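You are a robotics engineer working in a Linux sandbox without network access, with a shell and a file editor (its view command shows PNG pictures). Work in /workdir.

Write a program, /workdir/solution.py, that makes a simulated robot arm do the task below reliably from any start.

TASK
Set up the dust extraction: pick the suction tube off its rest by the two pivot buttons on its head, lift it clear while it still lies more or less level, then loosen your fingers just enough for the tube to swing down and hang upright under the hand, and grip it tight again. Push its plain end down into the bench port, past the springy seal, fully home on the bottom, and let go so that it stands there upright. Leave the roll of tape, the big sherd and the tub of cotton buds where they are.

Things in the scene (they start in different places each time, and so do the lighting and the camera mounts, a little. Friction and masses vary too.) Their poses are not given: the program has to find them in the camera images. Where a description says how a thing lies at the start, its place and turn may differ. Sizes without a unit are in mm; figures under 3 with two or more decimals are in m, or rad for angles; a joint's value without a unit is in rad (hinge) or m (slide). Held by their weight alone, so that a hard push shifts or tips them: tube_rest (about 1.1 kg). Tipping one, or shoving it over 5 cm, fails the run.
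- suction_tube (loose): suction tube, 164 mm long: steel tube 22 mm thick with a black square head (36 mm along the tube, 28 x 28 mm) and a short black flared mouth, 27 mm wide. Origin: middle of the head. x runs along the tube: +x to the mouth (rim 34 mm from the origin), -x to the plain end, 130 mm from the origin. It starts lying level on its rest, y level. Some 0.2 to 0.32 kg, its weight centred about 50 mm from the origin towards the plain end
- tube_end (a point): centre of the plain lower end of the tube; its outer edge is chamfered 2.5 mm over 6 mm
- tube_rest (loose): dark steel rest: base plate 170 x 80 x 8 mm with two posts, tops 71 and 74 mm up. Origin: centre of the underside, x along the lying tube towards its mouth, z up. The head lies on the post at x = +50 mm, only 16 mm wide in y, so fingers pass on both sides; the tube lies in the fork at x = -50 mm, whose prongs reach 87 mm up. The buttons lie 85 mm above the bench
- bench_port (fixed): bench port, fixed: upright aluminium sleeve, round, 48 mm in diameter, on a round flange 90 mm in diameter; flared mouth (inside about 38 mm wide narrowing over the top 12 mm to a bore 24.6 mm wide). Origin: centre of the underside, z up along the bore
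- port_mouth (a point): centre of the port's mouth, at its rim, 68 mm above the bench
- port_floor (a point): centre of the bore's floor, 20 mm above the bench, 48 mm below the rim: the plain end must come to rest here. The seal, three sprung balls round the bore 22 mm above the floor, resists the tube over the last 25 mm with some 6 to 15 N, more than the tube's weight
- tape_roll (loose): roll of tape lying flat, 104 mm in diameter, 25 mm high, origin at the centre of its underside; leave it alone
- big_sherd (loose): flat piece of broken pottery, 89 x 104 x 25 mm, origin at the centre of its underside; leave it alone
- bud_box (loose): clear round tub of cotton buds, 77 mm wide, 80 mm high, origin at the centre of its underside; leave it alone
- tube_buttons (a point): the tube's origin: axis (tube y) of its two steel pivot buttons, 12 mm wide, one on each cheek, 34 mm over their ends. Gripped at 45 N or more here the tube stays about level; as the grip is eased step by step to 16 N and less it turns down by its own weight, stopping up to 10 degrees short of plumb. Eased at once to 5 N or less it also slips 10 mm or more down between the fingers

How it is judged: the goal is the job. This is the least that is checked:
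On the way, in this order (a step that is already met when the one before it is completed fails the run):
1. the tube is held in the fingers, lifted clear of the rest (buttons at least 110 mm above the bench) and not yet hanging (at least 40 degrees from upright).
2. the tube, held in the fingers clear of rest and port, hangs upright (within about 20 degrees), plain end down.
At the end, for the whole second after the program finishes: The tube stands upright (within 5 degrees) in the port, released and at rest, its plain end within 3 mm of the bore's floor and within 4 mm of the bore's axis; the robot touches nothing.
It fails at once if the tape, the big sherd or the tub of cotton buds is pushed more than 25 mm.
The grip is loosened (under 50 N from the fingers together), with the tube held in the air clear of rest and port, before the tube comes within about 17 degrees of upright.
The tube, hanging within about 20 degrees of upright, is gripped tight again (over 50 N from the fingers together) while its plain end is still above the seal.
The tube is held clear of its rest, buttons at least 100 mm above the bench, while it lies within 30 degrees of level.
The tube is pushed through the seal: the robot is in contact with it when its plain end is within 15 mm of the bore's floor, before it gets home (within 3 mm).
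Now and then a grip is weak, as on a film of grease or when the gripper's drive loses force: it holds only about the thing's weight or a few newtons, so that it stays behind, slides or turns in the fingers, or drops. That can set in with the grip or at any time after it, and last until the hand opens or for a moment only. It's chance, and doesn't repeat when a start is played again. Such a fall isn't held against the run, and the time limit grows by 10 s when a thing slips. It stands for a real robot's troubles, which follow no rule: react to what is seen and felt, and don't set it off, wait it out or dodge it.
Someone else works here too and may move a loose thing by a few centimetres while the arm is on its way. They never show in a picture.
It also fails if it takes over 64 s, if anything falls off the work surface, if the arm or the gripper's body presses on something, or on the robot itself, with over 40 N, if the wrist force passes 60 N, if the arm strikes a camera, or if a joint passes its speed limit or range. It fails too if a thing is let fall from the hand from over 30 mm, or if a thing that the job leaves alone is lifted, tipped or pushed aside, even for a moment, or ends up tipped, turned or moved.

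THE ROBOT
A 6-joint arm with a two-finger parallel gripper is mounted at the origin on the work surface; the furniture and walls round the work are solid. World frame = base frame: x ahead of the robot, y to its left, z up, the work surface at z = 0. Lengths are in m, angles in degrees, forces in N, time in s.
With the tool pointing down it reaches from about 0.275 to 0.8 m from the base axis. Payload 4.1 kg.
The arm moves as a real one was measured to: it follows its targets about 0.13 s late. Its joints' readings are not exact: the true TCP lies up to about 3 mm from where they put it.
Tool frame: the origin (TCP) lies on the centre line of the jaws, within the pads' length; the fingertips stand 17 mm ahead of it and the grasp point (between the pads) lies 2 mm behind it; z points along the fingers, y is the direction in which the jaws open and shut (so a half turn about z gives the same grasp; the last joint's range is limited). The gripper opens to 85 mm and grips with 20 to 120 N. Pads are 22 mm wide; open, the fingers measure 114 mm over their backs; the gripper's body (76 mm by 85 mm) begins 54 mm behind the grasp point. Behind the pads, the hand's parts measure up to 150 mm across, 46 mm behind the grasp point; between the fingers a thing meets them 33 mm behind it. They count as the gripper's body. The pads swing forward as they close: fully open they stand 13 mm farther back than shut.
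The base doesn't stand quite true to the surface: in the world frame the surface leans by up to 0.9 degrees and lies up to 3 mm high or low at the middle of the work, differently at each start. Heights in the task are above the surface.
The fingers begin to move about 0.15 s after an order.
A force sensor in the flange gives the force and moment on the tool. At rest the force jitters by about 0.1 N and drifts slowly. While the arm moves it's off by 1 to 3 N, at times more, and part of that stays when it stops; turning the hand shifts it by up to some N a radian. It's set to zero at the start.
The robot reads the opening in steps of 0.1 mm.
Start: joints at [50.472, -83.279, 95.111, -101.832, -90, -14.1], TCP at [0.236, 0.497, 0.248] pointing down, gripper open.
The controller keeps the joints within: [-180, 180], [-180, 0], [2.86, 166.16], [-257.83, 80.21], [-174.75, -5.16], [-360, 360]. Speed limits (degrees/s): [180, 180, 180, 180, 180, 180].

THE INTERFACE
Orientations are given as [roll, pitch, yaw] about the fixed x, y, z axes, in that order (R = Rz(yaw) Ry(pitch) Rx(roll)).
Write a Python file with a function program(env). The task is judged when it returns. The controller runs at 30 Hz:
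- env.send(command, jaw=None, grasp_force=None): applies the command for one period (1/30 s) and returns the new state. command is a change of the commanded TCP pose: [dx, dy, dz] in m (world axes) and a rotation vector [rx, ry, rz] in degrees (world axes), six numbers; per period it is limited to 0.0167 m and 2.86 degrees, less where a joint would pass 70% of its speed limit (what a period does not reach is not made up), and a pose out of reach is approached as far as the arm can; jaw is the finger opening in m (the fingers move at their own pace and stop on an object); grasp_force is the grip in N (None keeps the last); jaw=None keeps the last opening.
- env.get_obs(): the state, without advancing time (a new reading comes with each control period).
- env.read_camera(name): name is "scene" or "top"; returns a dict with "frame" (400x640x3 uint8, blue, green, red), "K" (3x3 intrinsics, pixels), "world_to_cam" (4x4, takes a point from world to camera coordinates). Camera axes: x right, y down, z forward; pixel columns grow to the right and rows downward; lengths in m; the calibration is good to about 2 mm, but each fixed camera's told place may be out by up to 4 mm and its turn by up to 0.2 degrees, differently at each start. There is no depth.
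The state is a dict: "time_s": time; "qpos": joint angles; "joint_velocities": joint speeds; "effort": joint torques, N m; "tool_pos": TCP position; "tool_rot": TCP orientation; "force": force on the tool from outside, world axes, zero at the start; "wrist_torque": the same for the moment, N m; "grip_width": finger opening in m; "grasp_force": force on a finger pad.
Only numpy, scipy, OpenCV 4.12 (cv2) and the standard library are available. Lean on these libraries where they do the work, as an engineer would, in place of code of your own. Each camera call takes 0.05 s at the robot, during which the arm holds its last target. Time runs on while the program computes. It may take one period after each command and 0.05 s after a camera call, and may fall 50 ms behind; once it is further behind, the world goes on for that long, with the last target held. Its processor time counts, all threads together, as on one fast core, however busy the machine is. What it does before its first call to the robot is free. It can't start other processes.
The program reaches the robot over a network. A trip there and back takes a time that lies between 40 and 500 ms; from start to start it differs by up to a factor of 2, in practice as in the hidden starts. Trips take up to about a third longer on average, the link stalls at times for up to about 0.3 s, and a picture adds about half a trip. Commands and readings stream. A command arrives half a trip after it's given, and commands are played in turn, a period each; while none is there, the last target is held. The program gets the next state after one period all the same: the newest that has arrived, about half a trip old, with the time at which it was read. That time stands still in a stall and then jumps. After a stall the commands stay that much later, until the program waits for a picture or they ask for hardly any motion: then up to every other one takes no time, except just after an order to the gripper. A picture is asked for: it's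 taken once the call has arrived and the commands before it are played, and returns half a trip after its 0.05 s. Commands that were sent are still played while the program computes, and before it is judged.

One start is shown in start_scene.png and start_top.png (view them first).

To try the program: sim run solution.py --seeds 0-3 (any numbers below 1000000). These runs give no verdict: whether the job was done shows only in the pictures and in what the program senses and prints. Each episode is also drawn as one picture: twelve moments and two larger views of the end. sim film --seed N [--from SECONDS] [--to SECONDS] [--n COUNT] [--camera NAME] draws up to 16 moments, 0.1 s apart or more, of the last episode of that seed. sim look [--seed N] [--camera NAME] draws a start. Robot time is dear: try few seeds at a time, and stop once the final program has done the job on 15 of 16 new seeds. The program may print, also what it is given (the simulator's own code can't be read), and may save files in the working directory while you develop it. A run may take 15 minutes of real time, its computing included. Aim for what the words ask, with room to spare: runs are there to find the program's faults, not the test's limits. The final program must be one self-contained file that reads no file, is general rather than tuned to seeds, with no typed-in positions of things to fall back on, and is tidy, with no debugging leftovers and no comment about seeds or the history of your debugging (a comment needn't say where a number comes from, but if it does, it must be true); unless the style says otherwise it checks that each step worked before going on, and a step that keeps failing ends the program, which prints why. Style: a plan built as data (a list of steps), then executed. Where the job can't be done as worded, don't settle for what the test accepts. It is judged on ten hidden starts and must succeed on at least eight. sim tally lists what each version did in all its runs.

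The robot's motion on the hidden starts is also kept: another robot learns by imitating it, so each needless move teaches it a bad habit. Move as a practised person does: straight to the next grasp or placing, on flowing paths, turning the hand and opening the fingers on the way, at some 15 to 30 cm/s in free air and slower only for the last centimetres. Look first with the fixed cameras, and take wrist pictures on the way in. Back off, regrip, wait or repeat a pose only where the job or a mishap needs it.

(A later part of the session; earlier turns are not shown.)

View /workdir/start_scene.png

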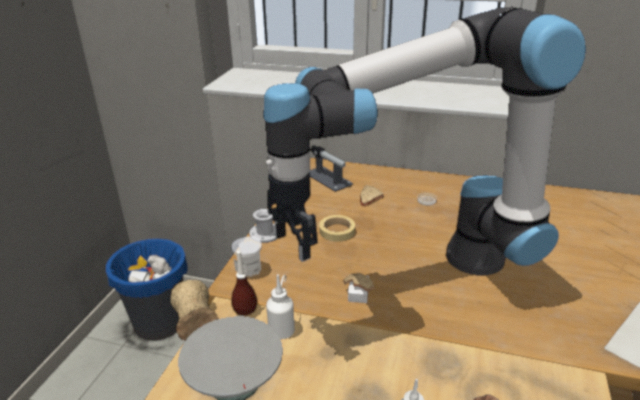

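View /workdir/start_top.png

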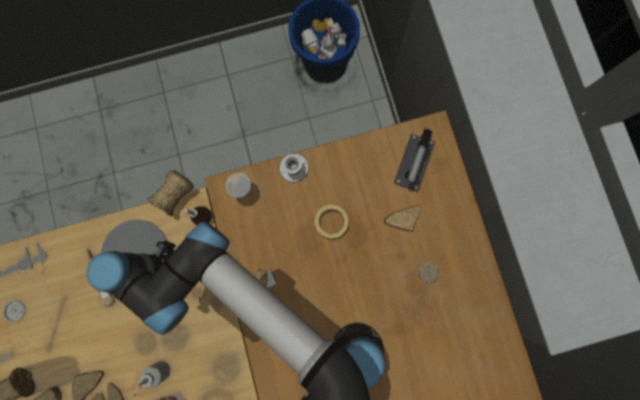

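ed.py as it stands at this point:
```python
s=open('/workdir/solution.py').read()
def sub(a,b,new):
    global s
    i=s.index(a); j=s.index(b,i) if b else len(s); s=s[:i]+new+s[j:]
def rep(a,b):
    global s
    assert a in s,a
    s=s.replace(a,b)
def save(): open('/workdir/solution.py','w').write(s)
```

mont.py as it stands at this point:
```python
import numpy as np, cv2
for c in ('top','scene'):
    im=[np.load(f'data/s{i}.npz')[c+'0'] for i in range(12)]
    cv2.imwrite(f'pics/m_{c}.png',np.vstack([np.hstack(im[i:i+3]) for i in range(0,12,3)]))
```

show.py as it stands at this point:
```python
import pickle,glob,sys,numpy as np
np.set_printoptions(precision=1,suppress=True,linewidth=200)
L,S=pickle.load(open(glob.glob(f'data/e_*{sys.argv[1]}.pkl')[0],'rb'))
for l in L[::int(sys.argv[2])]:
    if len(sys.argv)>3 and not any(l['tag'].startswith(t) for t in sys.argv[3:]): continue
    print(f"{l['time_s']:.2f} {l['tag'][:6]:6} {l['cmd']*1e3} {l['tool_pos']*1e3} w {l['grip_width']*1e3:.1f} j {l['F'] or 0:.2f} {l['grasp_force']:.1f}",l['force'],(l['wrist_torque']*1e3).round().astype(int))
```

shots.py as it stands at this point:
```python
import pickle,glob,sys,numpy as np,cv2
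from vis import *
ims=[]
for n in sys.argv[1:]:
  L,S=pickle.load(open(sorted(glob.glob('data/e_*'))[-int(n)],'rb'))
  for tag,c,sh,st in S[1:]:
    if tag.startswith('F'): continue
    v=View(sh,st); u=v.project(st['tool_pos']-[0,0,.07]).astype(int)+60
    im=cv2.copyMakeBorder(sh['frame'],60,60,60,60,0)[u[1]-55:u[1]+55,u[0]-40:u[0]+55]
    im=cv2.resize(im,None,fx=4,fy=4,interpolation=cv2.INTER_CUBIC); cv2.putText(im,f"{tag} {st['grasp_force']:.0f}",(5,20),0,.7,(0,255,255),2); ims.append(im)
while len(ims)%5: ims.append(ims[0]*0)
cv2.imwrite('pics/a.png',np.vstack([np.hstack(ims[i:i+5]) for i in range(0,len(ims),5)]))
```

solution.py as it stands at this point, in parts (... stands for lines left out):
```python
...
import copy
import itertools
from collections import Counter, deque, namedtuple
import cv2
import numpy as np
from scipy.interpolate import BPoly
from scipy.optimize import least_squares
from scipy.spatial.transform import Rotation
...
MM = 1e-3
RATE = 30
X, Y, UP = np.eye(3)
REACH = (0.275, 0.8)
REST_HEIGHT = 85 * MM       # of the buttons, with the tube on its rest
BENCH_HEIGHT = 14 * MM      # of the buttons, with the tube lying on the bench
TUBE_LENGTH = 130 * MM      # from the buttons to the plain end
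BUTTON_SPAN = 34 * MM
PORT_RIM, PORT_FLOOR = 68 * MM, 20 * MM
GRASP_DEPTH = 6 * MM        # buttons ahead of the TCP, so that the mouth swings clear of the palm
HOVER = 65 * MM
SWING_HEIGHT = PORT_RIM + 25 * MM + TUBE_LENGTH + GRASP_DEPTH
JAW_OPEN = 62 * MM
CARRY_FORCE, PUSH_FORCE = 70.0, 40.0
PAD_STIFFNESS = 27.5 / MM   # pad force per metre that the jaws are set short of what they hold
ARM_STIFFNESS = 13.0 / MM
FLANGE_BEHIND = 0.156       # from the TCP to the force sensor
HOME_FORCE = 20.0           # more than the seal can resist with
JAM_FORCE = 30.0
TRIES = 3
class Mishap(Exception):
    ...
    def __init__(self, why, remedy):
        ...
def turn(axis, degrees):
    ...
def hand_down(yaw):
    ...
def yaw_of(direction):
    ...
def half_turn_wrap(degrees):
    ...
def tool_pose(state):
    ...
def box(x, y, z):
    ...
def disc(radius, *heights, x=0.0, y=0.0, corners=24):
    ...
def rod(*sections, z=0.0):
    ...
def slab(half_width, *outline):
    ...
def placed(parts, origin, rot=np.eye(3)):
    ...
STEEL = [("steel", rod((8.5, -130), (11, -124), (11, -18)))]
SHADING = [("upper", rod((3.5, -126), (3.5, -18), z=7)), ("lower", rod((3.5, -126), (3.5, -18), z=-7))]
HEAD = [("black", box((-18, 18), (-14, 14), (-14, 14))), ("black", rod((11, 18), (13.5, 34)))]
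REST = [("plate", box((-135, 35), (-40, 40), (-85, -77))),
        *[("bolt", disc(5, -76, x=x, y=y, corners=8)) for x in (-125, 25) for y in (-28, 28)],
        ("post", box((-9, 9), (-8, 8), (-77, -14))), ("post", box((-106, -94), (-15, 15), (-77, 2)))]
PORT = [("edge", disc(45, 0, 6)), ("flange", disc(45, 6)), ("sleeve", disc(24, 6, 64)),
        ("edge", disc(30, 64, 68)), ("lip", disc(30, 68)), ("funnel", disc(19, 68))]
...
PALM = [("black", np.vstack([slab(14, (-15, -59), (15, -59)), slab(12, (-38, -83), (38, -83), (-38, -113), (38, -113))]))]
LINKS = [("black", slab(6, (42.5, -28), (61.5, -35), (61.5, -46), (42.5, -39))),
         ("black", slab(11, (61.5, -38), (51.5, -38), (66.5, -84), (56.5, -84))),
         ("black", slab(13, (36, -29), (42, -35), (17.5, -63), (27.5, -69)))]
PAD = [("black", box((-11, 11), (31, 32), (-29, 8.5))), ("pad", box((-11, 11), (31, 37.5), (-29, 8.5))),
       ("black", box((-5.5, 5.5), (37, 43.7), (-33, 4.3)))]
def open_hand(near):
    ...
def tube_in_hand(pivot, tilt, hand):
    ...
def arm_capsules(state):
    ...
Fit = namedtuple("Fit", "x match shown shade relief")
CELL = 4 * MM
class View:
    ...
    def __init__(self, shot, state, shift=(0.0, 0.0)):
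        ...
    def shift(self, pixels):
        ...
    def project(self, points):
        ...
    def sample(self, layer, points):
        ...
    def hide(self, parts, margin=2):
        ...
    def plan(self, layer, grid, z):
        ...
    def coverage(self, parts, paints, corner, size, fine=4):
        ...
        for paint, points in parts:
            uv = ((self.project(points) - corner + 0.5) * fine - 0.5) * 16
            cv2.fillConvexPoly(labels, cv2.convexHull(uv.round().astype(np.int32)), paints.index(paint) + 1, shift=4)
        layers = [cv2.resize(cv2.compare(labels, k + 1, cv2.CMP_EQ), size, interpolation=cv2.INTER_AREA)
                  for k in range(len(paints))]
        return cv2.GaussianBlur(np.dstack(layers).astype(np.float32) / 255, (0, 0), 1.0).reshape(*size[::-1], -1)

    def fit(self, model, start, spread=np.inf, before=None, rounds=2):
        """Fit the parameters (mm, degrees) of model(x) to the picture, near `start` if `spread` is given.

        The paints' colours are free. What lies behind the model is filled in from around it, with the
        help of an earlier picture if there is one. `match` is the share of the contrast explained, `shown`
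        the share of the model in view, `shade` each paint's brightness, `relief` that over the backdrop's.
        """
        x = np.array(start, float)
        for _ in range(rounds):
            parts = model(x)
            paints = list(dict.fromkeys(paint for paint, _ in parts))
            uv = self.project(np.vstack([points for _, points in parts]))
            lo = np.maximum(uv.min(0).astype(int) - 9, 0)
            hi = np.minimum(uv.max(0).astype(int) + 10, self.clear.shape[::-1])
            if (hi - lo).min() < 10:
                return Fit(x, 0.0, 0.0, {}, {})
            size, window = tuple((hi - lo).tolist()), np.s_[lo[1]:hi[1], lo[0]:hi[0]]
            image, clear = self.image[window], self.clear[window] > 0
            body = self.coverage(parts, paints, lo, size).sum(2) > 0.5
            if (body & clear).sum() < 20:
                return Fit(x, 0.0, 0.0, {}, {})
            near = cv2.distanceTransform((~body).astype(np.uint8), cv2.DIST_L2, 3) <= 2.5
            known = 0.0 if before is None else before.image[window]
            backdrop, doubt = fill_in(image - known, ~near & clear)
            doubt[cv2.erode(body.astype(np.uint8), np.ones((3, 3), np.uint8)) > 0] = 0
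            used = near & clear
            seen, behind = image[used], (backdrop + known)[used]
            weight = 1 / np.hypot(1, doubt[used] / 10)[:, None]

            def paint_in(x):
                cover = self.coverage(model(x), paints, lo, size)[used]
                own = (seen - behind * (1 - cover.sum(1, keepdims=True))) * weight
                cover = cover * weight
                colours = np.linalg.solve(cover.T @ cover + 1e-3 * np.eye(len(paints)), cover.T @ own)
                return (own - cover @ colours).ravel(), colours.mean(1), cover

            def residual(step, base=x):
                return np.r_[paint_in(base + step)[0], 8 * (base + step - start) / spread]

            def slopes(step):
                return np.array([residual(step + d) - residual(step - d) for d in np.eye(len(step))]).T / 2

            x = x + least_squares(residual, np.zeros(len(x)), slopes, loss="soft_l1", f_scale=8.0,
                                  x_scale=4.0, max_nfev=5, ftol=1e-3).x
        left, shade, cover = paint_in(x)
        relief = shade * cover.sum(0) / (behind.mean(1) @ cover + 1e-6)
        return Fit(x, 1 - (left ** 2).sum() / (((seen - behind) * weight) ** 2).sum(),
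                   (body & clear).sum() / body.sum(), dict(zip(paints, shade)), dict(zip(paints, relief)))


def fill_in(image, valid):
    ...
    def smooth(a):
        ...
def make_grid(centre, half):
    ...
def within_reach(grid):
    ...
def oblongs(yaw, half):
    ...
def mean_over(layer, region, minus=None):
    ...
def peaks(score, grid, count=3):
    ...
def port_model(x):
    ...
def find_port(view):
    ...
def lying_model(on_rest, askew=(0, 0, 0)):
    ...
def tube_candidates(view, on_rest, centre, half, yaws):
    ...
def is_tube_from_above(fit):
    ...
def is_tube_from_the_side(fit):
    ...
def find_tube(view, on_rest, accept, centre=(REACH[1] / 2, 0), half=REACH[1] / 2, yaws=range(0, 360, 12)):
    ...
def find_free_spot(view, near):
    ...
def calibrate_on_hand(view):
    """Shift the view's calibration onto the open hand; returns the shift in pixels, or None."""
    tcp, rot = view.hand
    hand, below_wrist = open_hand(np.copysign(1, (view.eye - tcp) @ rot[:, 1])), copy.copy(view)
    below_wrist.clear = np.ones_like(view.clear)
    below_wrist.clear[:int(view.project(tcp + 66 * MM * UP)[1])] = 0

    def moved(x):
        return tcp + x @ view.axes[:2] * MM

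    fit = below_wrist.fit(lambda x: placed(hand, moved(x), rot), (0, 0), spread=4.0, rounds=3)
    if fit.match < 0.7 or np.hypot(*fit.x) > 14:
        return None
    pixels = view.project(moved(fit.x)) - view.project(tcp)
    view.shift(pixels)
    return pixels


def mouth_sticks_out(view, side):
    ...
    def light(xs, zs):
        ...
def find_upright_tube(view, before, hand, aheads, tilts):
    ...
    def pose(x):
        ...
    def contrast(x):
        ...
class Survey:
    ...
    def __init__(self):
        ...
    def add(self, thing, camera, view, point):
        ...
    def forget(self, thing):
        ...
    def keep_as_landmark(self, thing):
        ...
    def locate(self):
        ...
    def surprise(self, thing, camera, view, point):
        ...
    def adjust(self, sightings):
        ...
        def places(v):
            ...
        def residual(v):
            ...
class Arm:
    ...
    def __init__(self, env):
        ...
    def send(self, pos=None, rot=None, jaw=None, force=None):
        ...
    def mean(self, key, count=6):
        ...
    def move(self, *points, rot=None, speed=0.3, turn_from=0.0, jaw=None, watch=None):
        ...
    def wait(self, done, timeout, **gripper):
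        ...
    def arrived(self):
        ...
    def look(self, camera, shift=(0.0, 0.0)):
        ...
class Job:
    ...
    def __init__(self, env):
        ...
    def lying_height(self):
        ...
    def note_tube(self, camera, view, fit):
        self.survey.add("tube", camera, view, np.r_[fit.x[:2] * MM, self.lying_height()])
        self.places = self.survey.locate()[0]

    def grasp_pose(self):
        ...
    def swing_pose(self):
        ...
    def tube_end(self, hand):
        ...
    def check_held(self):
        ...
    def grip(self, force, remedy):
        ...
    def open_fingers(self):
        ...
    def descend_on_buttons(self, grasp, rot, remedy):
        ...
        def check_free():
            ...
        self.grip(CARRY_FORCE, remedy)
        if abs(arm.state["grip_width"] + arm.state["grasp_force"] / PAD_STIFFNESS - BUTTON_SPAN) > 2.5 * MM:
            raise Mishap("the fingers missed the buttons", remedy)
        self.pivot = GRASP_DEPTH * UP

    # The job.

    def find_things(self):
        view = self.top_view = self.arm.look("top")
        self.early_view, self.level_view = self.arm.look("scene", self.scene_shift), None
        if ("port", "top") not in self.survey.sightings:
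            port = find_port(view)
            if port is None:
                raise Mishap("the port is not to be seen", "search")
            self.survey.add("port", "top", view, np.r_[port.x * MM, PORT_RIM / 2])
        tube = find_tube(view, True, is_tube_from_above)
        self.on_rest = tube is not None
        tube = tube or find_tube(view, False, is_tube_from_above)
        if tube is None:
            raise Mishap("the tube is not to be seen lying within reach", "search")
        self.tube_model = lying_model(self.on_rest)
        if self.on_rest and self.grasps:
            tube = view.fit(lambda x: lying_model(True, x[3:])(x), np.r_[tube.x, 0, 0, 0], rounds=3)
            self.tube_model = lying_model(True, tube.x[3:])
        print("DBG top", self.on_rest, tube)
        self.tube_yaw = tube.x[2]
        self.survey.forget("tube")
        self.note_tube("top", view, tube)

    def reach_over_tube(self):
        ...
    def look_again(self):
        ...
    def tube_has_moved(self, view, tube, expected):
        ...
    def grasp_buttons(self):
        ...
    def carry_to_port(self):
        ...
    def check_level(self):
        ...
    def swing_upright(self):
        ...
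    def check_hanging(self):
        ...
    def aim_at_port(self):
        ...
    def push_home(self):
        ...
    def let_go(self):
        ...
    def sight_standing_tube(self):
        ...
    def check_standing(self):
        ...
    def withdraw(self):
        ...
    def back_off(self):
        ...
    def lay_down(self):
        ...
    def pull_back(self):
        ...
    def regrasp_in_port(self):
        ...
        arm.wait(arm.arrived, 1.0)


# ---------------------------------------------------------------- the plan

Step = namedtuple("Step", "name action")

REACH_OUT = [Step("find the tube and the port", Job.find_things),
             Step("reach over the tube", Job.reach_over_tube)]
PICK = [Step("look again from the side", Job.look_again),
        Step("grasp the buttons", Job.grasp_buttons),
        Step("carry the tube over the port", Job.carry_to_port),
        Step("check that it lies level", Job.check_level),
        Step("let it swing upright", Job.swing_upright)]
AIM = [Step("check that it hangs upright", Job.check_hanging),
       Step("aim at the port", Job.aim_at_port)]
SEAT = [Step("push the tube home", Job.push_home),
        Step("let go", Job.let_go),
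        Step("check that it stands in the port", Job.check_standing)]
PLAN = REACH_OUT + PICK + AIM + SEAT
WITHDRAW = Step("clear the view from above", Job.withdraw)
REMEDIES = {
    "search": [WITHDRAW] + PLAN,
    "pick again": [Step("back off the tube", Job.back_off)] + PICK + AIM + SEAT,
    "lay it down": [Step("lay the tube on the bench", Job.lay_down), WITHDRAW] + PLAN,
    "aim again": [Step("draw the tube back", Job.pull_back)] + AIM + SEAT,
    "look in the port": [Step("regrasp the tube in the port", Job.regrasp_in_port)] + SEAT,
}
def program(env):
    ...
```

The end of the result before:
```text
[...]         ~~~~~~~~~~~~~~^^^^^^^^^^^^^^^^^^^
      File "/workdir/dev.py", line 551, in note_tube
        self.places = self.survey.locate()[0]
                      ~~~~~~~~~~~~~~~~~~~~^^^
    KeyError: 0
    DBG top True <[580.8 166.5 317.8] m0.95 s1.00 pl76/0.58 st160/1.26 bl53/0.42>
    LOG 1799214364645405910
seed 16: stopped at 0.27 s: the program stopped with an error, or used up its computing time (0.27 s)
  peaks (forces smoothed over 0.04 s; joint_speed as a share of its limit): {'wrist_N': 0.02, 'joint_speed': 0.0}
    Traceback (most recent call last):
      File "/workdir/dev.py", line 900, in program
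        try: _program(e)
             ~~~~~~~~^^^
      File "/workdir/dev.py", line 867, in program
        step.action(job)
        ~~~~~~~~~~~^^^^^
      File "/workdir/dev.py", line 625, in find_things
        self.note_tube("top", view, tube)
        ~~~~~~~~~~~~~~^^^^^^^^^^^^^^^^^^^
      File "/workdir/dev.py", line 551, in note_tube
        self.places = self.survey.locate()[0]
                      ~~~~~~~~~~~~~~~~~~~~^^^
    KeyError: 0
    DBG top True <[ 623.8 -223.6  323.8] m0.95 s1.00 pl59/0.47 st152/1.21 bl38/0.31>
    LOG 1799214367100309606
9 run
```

```bash
cd /workdir; sed -i 's/self.survey.locate()\[0\]/self.survey.locate()/' solution.py; wc -l solution.py; grep -n '^def \|^class ' solution.py | wc -l; ls data/e_17992143[5-9]* | xargs rm
cat > t9.py <<'E'
import solution as S_
from solution import *
import pickle,glob,time,sys,io,contextlib
np.set_printoptions(precision=1,suppress=True,legacy='1.25',linewidth=200)
D=[np.load(f'data/s{i}.npz') for i in range(12)]
class Env:
    def __init__(s,S): s.S=list(S); s.o=S[0][3]
    def get_obs(s): return s.o
    def send(s,*a,**k): return s.o
    def read_camera(s,c):
        t=s.S.pop(0); assert t[1]==c; s.o=t[3]; return t[2]
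rng=np.random.default_rng(0)
for fn in sorted(glob.glob('data/e_*'))[6:]:
    L,S=pickle.load(open(fn,'rb'))
    if S[1][0]!='find_things':
        d=[d for d in D if np.allclose(d['topT'],S[0][2]['world_to_cam'])][0]
        S.insert(1,('','scene',dict(frame=d['scene0'],K=d['sceneK'],world_to_cam=d['sceneT']),S[0][3]))
    out=[]
    for k in range(7):
        with contextlib.redirect_stdout(io.StringIO()) as b:
            j=Job(Env(S)); j.find_things()
            if k:
                a=k*1.047; dv=np.array([np.cos(a),np.sin(a),0])*rng.uniform(.02,.045); v,p=j.survey.sightings['tube','top']
                j.survey.add('tube','top',v,p+dv); j.places=j.survey.locate(); j.tube_yaw+=rng.uniform(-15,15)*(k%2); j.early_view.clear[:]=0
            try: j.look_again(); r=np.r_[j.places['tube'][:2]*1e3,j.tube_yaw]
            except Mishap as m: r=np.full(3,np.nan)
        if k==0: r0=r; print(r0,[l for l in b.getvalue().split('\n') if 'misfit' in l or 'moved' in l])
        else: out.append(f"{r-r0}{'' if 'moved' in b.getvalue() else '!'}")
    print('   ',*out)
E
OMP_NUM_THREADS=1 python3 t9.py
```

```text
875 solution.py
36
[ 656.5 -207.4   17.7] ['DBG misfit 3.014223098105865']
    [-5.8  7.8  1.3] [-11.   17.6   0. ]! [-5.6  6.6 -0.1] [-5.7  7.8  1.4] [-5.7  8.2  1.5] [-5.6  7.8  1.6]
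[552.4  22.  296.2] ['DBG misfit 0.1352669849503918']
    [ 0.7 -0.6  0.3] [ 0.1 -0.4  0.1] [ 0.9 -0.8  0.4] [ 0.9 -1.2  0.3] [ 0.7 -0.8  0.3] [ 0.6 -0.5  0.3]
[ 506.5 -162.2   53.9] ['DBG misfit 0.023792452999944258']
    [ 2.1 -2.5 -0.5] [ 1.2 -1.1  0.2] [ 1.1 -1.1  0.3] [ 1.  -0.9  0.4] [ 1.1 -1.1  0.4] [ 1.  -0.9  0.7]
[581.6  95.4 314.9] ['DBG misfit 0.8256411197051767']
    [ 1.7 -1.3  1.2] [ 4.  -4.8  1. ] [  9.  -10.    0.9] [ 10.6 -11.6   0.9] [ 4.6 -4.8  1.3] [5.3 2.5 4.6]
[ 531.4 -246.1  323.7] ['DBG misfit 4.985026856056236']
    [-6.3  9.5 -0.5] [-6.9 10.8 -0.3] [-7.5 10.7 -0.6] [-6.   9.  -0.5] [-6.1  9.7 -0.3] [-6.8 10.7 -0.2]
[ 562.  -191.9  306.1] ['DBG misfit 0.890867589040139']
    [-3.8  5.5  0.7] [-11.4  18.3   0. ]! [-3.2  4.6  0.6] [-3.7  5.3  0.8] [-3.8  5.6  0.8] [-3.9  5.8  0.7]
[587.6 131.3 348.2] ['DBG misfit 0.9465710555375672']
    [ 0.8 -0.3  1.6] [ 0.6 -0.3  1.5] [ 0.9 -0.2  1.5] [ 0.9 -0.2  1.5] [ 1.1 -0.2  1.8] [ 0.6 -0.3  1.4]
[596.9 130.8 321. ] ['DBG misfit 0.39155074509649346']
    [0.3 0.1 1.3] [0.3 0.2 1.2] [ 0.2 -0.   1.2] [0.3 0.2 1.2] [0.1 0.1 1.2] [0.4 0.1 1.2]
```

```bash
cd /workdir; python3 - <<'E'
from ed import *
rep(", before=None, rounds=2):",", before=None):")
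rep("for _ in range(rounds):","for _ in range(5):")
rep(", rounds=3)",")")
rep('''            x = x + least_squares(residual, np.zeros(len(x)), slopes, loss="soft_l1", f_scale=8.0,
                                  x_scale=4.0, max_nfev=5, ftol=1e-3).x''','''            step = least_squares(residual, np.zeros(len(x)), slopes, loss="soft_l1", f_scale=8.0,
                                 x_scale=4.0, max_nfev=4, ftol=1e-3).x
            x = x + step
            if np.abs(step).max() < 1:
                break''')
save()
E
OMP_NUM_THREADS=1 python3 t9.py | sed -n 7,8p;  cat solution.py wrap.py > dev.py; sim run dev.py --seeds 5 | grep -v drawn
```

```text
[581.4  95.4 314.9] ['DBG misfit 0.7884224724847413']
    [ 2.  -2.8  0.9] [ 1.9 -2.8  0.9] [ 1.7 -2.4  1. ] [ 2.  -2.2  1.2] [ 2.  -2.9  0.9] [ 2.1 -1.8  1.5]
seed 5: ran (17.3 s, 0.84 s of it while the program computed)
  peaks (forces smoothed over 0.04 s; joint_speed as a share of its limit): {'wrist_N': 26.59, 'joint_speed': 0.39}
  printed:
    DBG top True <[ 529.6 -247.6  323.7] m0.94 s1.00 pl51/0.40 st136/1.06 bl36/0.29>
    DBG hand [-1.2451 -0.8602] tube [-4.4686 11.8522 -0.2504] <[ 525.1 -235.7  323.4] m0.90 s1.00 pl68/0.50 st117/1.06 bl71/0.75>
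    DBG other <[ 525.6 -236.7  323.3] m0.90 s1.00 pl67/0.49 st119/1.07 bl71/0.76>
    DBG port [3.0853 1.551 ] 0.9050311159429058 1.0
    DBG early <[ 529.7 -243.7  322.8] m0.94 s0.91 pl87/0.47 st173/1.55 bl124/1.29>
    DBG misfit 7.230115910415877
    DBG places {'port': array([0.5508, 0.1984, 0.001 ]), 'tube': array([ 0.5312, -0.2462, -0.004 ])} 323.69545877452254
    DBG mouth -1.0774469
    DBG onset 14.412975758314133 2.7707693234706205
    DBG upright <[-8.2  4.6 -2.5] m0.87 s0.49 st81/0.94 bl-6/-0.08> 7.4810114
    DBG home 0.004255578326021577 20.818846592514273 [-0.0005  0.0002  0.0243]
    DBG upright <[ 3.7  2.8 -0.3] m0.87 s0.59 st78/0.93 bl35/0.41> 10.63444
    The tube stands in the port.
    LOG 1799214484696587987
1 run
```

```bash
cd /workdir; python3 show.py 27128 2 grasp | cut -c1-150 | sed -n 14,26p; python3 show.py 87987 2 grasp carry| cut -c1-150 | sed -n 14,32p
cat > ov.py <<'E'
from solution import *
import pickle,glob,sys
L,S=pickle.load(open(glob.glob(f'data/e_*{sys.argv[1]}.pkl')[0],'rb'))
x=find_tube(View(S[0][2],S[0][3]),True,is_tube_from_above).x; ims=[]
for tag,c,shot,s in S:
    v=View(shot,s); k=9
    if tag in('find_things','look_again'):
        f=v.fit(lying_model(True),x); P=lying_model(True)(f.x); u=v.project(np.r_[x[:2]*MM,.06]); print(f.x)
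    else: P=[]; u=v.project(v.hand[0]-[0,0,.06])
    lo=u.astype(int)-35
    im=cv2.resize(np.clip(v.image[lo[1]:lo[1]+70,lo[0]:lo[0]+70]*1.4,0,255).astype('u1'),None,fx=k,fy=k,interpolation=cv2.INTER_CUBIC)
    for _,p in P: cv2.polylines(im,[cv2.convexHull(((v.project(p)-lo+.5)*k).astype('i4'))],True,(0,255,0),1)
    ims.append(im)
while len(ims)%3: ims.append(ims[0]*0)
cv2.imwrite('pics/a.png',np.vstack([np.hstack(ims[i:i+3]) for i in range(0,len(ims),3)]))
E
python3 ov.py 87987
```

View /workdir/pics/a.png

```text
5.38 grasp_ [ 523.3 -231.6   90.4] [ 523.3 -231.7  101.4] w 62.0 j 62.00 0.0 [-1.7 -2.1 -0.5] [-162   58  -35]
5.44 grasp_ [ 523.3 -231.6   90.3] [ 523.3 -231.6   96.3] w 62.0 j 62.00 0.0 [-1.3 -2.9 -1.2] [-210   70  -35]
5.52 grasp_ [ 523.3 -231.6   90.3] [ 523.3 -231.5   92.7] w 62.0 j 0.00 0.0 [-1.2 -3.1 -0.2] [-231   67  -39]
5.58 grasp_ [ 523.3 -231.6   90.3] [ 523.2 -231.5   91.3] w 62.0 j 0.00 0.0 [-0.4 -3.1 -0.1] [-193   53  -32]
5.64 grasp_ [ 523.3 -231.6   90.3] [ 523.3 -231.5   90.6] w 62.0 j 0.00 0.0 [-1.2 -3.4  0.1] [-219   57  -32]
5.71 grasp_ [ 523.3 -231.6   90.3] [ 523.3 -231.6   90.4] w 61.4 j 0.00 0.0 [-0.7 -3.8  0.8] [-238   42  -17]
5.78 grasp_ [ 523.3 -231.6   90.3] [ 523.3 -231.6   90.3] w 51.4 j 0.00 0.0 [-0.7 -3.7  0.4] [-235   44  -19]
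5.85 grasp_ [ 523.3 -231.6   90.3] [ 523.3 -231.6   90.3] w 41.3 j 0.00 0.2 [ 0.5 -3.5  1.7] [-193  -66  -14]
5.92 grasp_ [ 523.3 -231.6   90.3] [ 523.3 -231.6   90.4] w 31.2 j 0.00 0.2 [-0.8 -3.3  0.8] [-259   78  -22]
5.97 grasp_ [ 523.3 -231.6   90.3] [ 523.5 -231.7   90.7] w 26.3 j 0.00 68.1 [-1.4 -2.7  5.5] [-133  324   69]
7.65 grasp_ [ 523.3 -231.6  155.2] [ 523.3 -231.6  155.3] w 62.0 j 62.00 0.0 [-1.6 -3.2 -0.5] [-169   97  -61]
7.71 grasp_ [ 523.4 -231.5  154.3] [ 523.3 -231.6  155.3] w 62.0 j 62.00 0.0 [-1.8 -3.5 -0.8] [-182   90  -61]
7.78 grasp_ [ 523.8 -231.4  151.8] [ 523.3 -231.6  155.3] w 62.0 j 62.00 0.0 [-1.7 -3.4 -0.5] [-180   95  -54]
5.62 grasp_ [ 531.2 -246.2   87. ] [ 531.2 -246.2   95.6] w 62.0 j 62.00 0.0 [-1.4 -2.9 -0.9] [-191   99  -53]
5.69 grasp_ [ 531.2 -246.2   87. ] [ 531.2 -246.2   91.2] w 62.0 j 0.00 0.0 [-0.6 -3.   0. ] [-193   11   -2]
5.77 grasp_ [ 531.2 -246.2   87. ] [ 531.2 -246.2   88.5] w 62.0 j 0.00 0.0 [-1.2 -2.7  0.4] [-198   69  -30]
5.83 grasp_ [ 531.2 -246.2   87. ] [ 531.2 -246.2   87.5] w 62.0 j 0.00 0.0 [-1.4 -3.3  1. ] [-223   97  -39]
5.90 grasp_ [ 531.2 -246.2   87. ] [ 531.2 -246.2   87.1] w 62.0 j 0.00 0.0 [-1.1 -3.   0.6] [-199   79  -45]
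5.96 grasp_ [ 531.2 -246.2   87. ] [ 531.2 -246.2   87. ] w 57.3 j 0.00 0.0 [-1.3 -2.3  0.7] [-204   70  -46]
6.03 grasp_ [ 531.2 -246.2   87. ] [ 531.2 -246.2   87. ] w 46.3 j 0.00 0.0 [-1.  -2.8  0.2] [-191   64  -43]
6.09 grasp_ [ 531.2 -246.2   87. ] [ 531.2 -246.2   87. ] w 37.6 j 0.00 0.0 [-1.1 -2.5  0.2] [-195   67  -38]
6.17 grasp_ [ 531.2 -246.2   87. ] [ 531.4 -246.4   87.3] w 31.7 j 0.00 69.0 [-2.  -2.3  4.7] [-82 305 -48]
6.22 carry_ [ 531.2 -246.2   87.3] [ 531.4 -246.4   87.3] w 31.7 j 0.00 68.9 [-1.8 -2.6  5. ] [-124  237  -53]
6.30 carry_ [ 531.2 -246.2   89.5] [ 531.4 -246.4   87.3] w 31.7 j 0.00 68.9 [-1.8 -2.6  5.2] [-123  232  -45]
6.36 carry_ [ 531.2 -246.2   95.5] [ 531.4 -246.4   87.3] w 31.7 j 0.00 69.0 [-1.4 -2.6  4.1] [-215   80  -51]
6.42 carry_ [ 531.3 -246.2  106.7] [ 531.3 -246.2   87.6] w 31.7 j 0.00 69.4 [-0.9 -2.4 -1.8] [-191   31  -52]
6.50 carry_ [ 531.3 -245.9  122.5] [ 531.  -246.1   89.8] w 31.5 j 0.00 69.4 [ 0.3 -2.7 -3. ] [-128   62   -7]
6.56 carry_ [ 531.3 -244.8  141.1] [ 530.9 -246.    94.4] w 31.5 j 0.00 69.5 [-1.4 -4.2 -3.9] [-132  113  -58]
6.62 carry_ [ 531.4 -241.9  160.5] [ 531.  -245.9  103.9] w 31.5 j 0.00 69.6 [ 0.4 -1.8 -5.2] [-299 -114  -39]
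6.69 carry_ [ 531.7 -235.3  179. ] [ 531.1 -245.7  117.7] w 31.5 j 0.00 69.6 [-2.  -1.4 -2.7] [-252   -6  -69]
6.77 carry_ [ 532.3 -223.4  194.6] [ 531.4 -244.6  137. ] w 31.5 j 0.00 69.6 [-3.9 -4.9 -4.4] [-349  -35  -62]
6.83 carry_ [ 533.  -207.1  205.5] [ 531.6 -242.3  153.3] w 31.5 j 0.00 69.6 [-1.8 -4.5 -4.8] [-364  -27  -47]
[ 529.59897877 -247.56063959  323.7035509 ]
[ 535.26170208 -245.81138665  322.88214208]
[ 531.9558715  -238.95435484  323.67597865]
```

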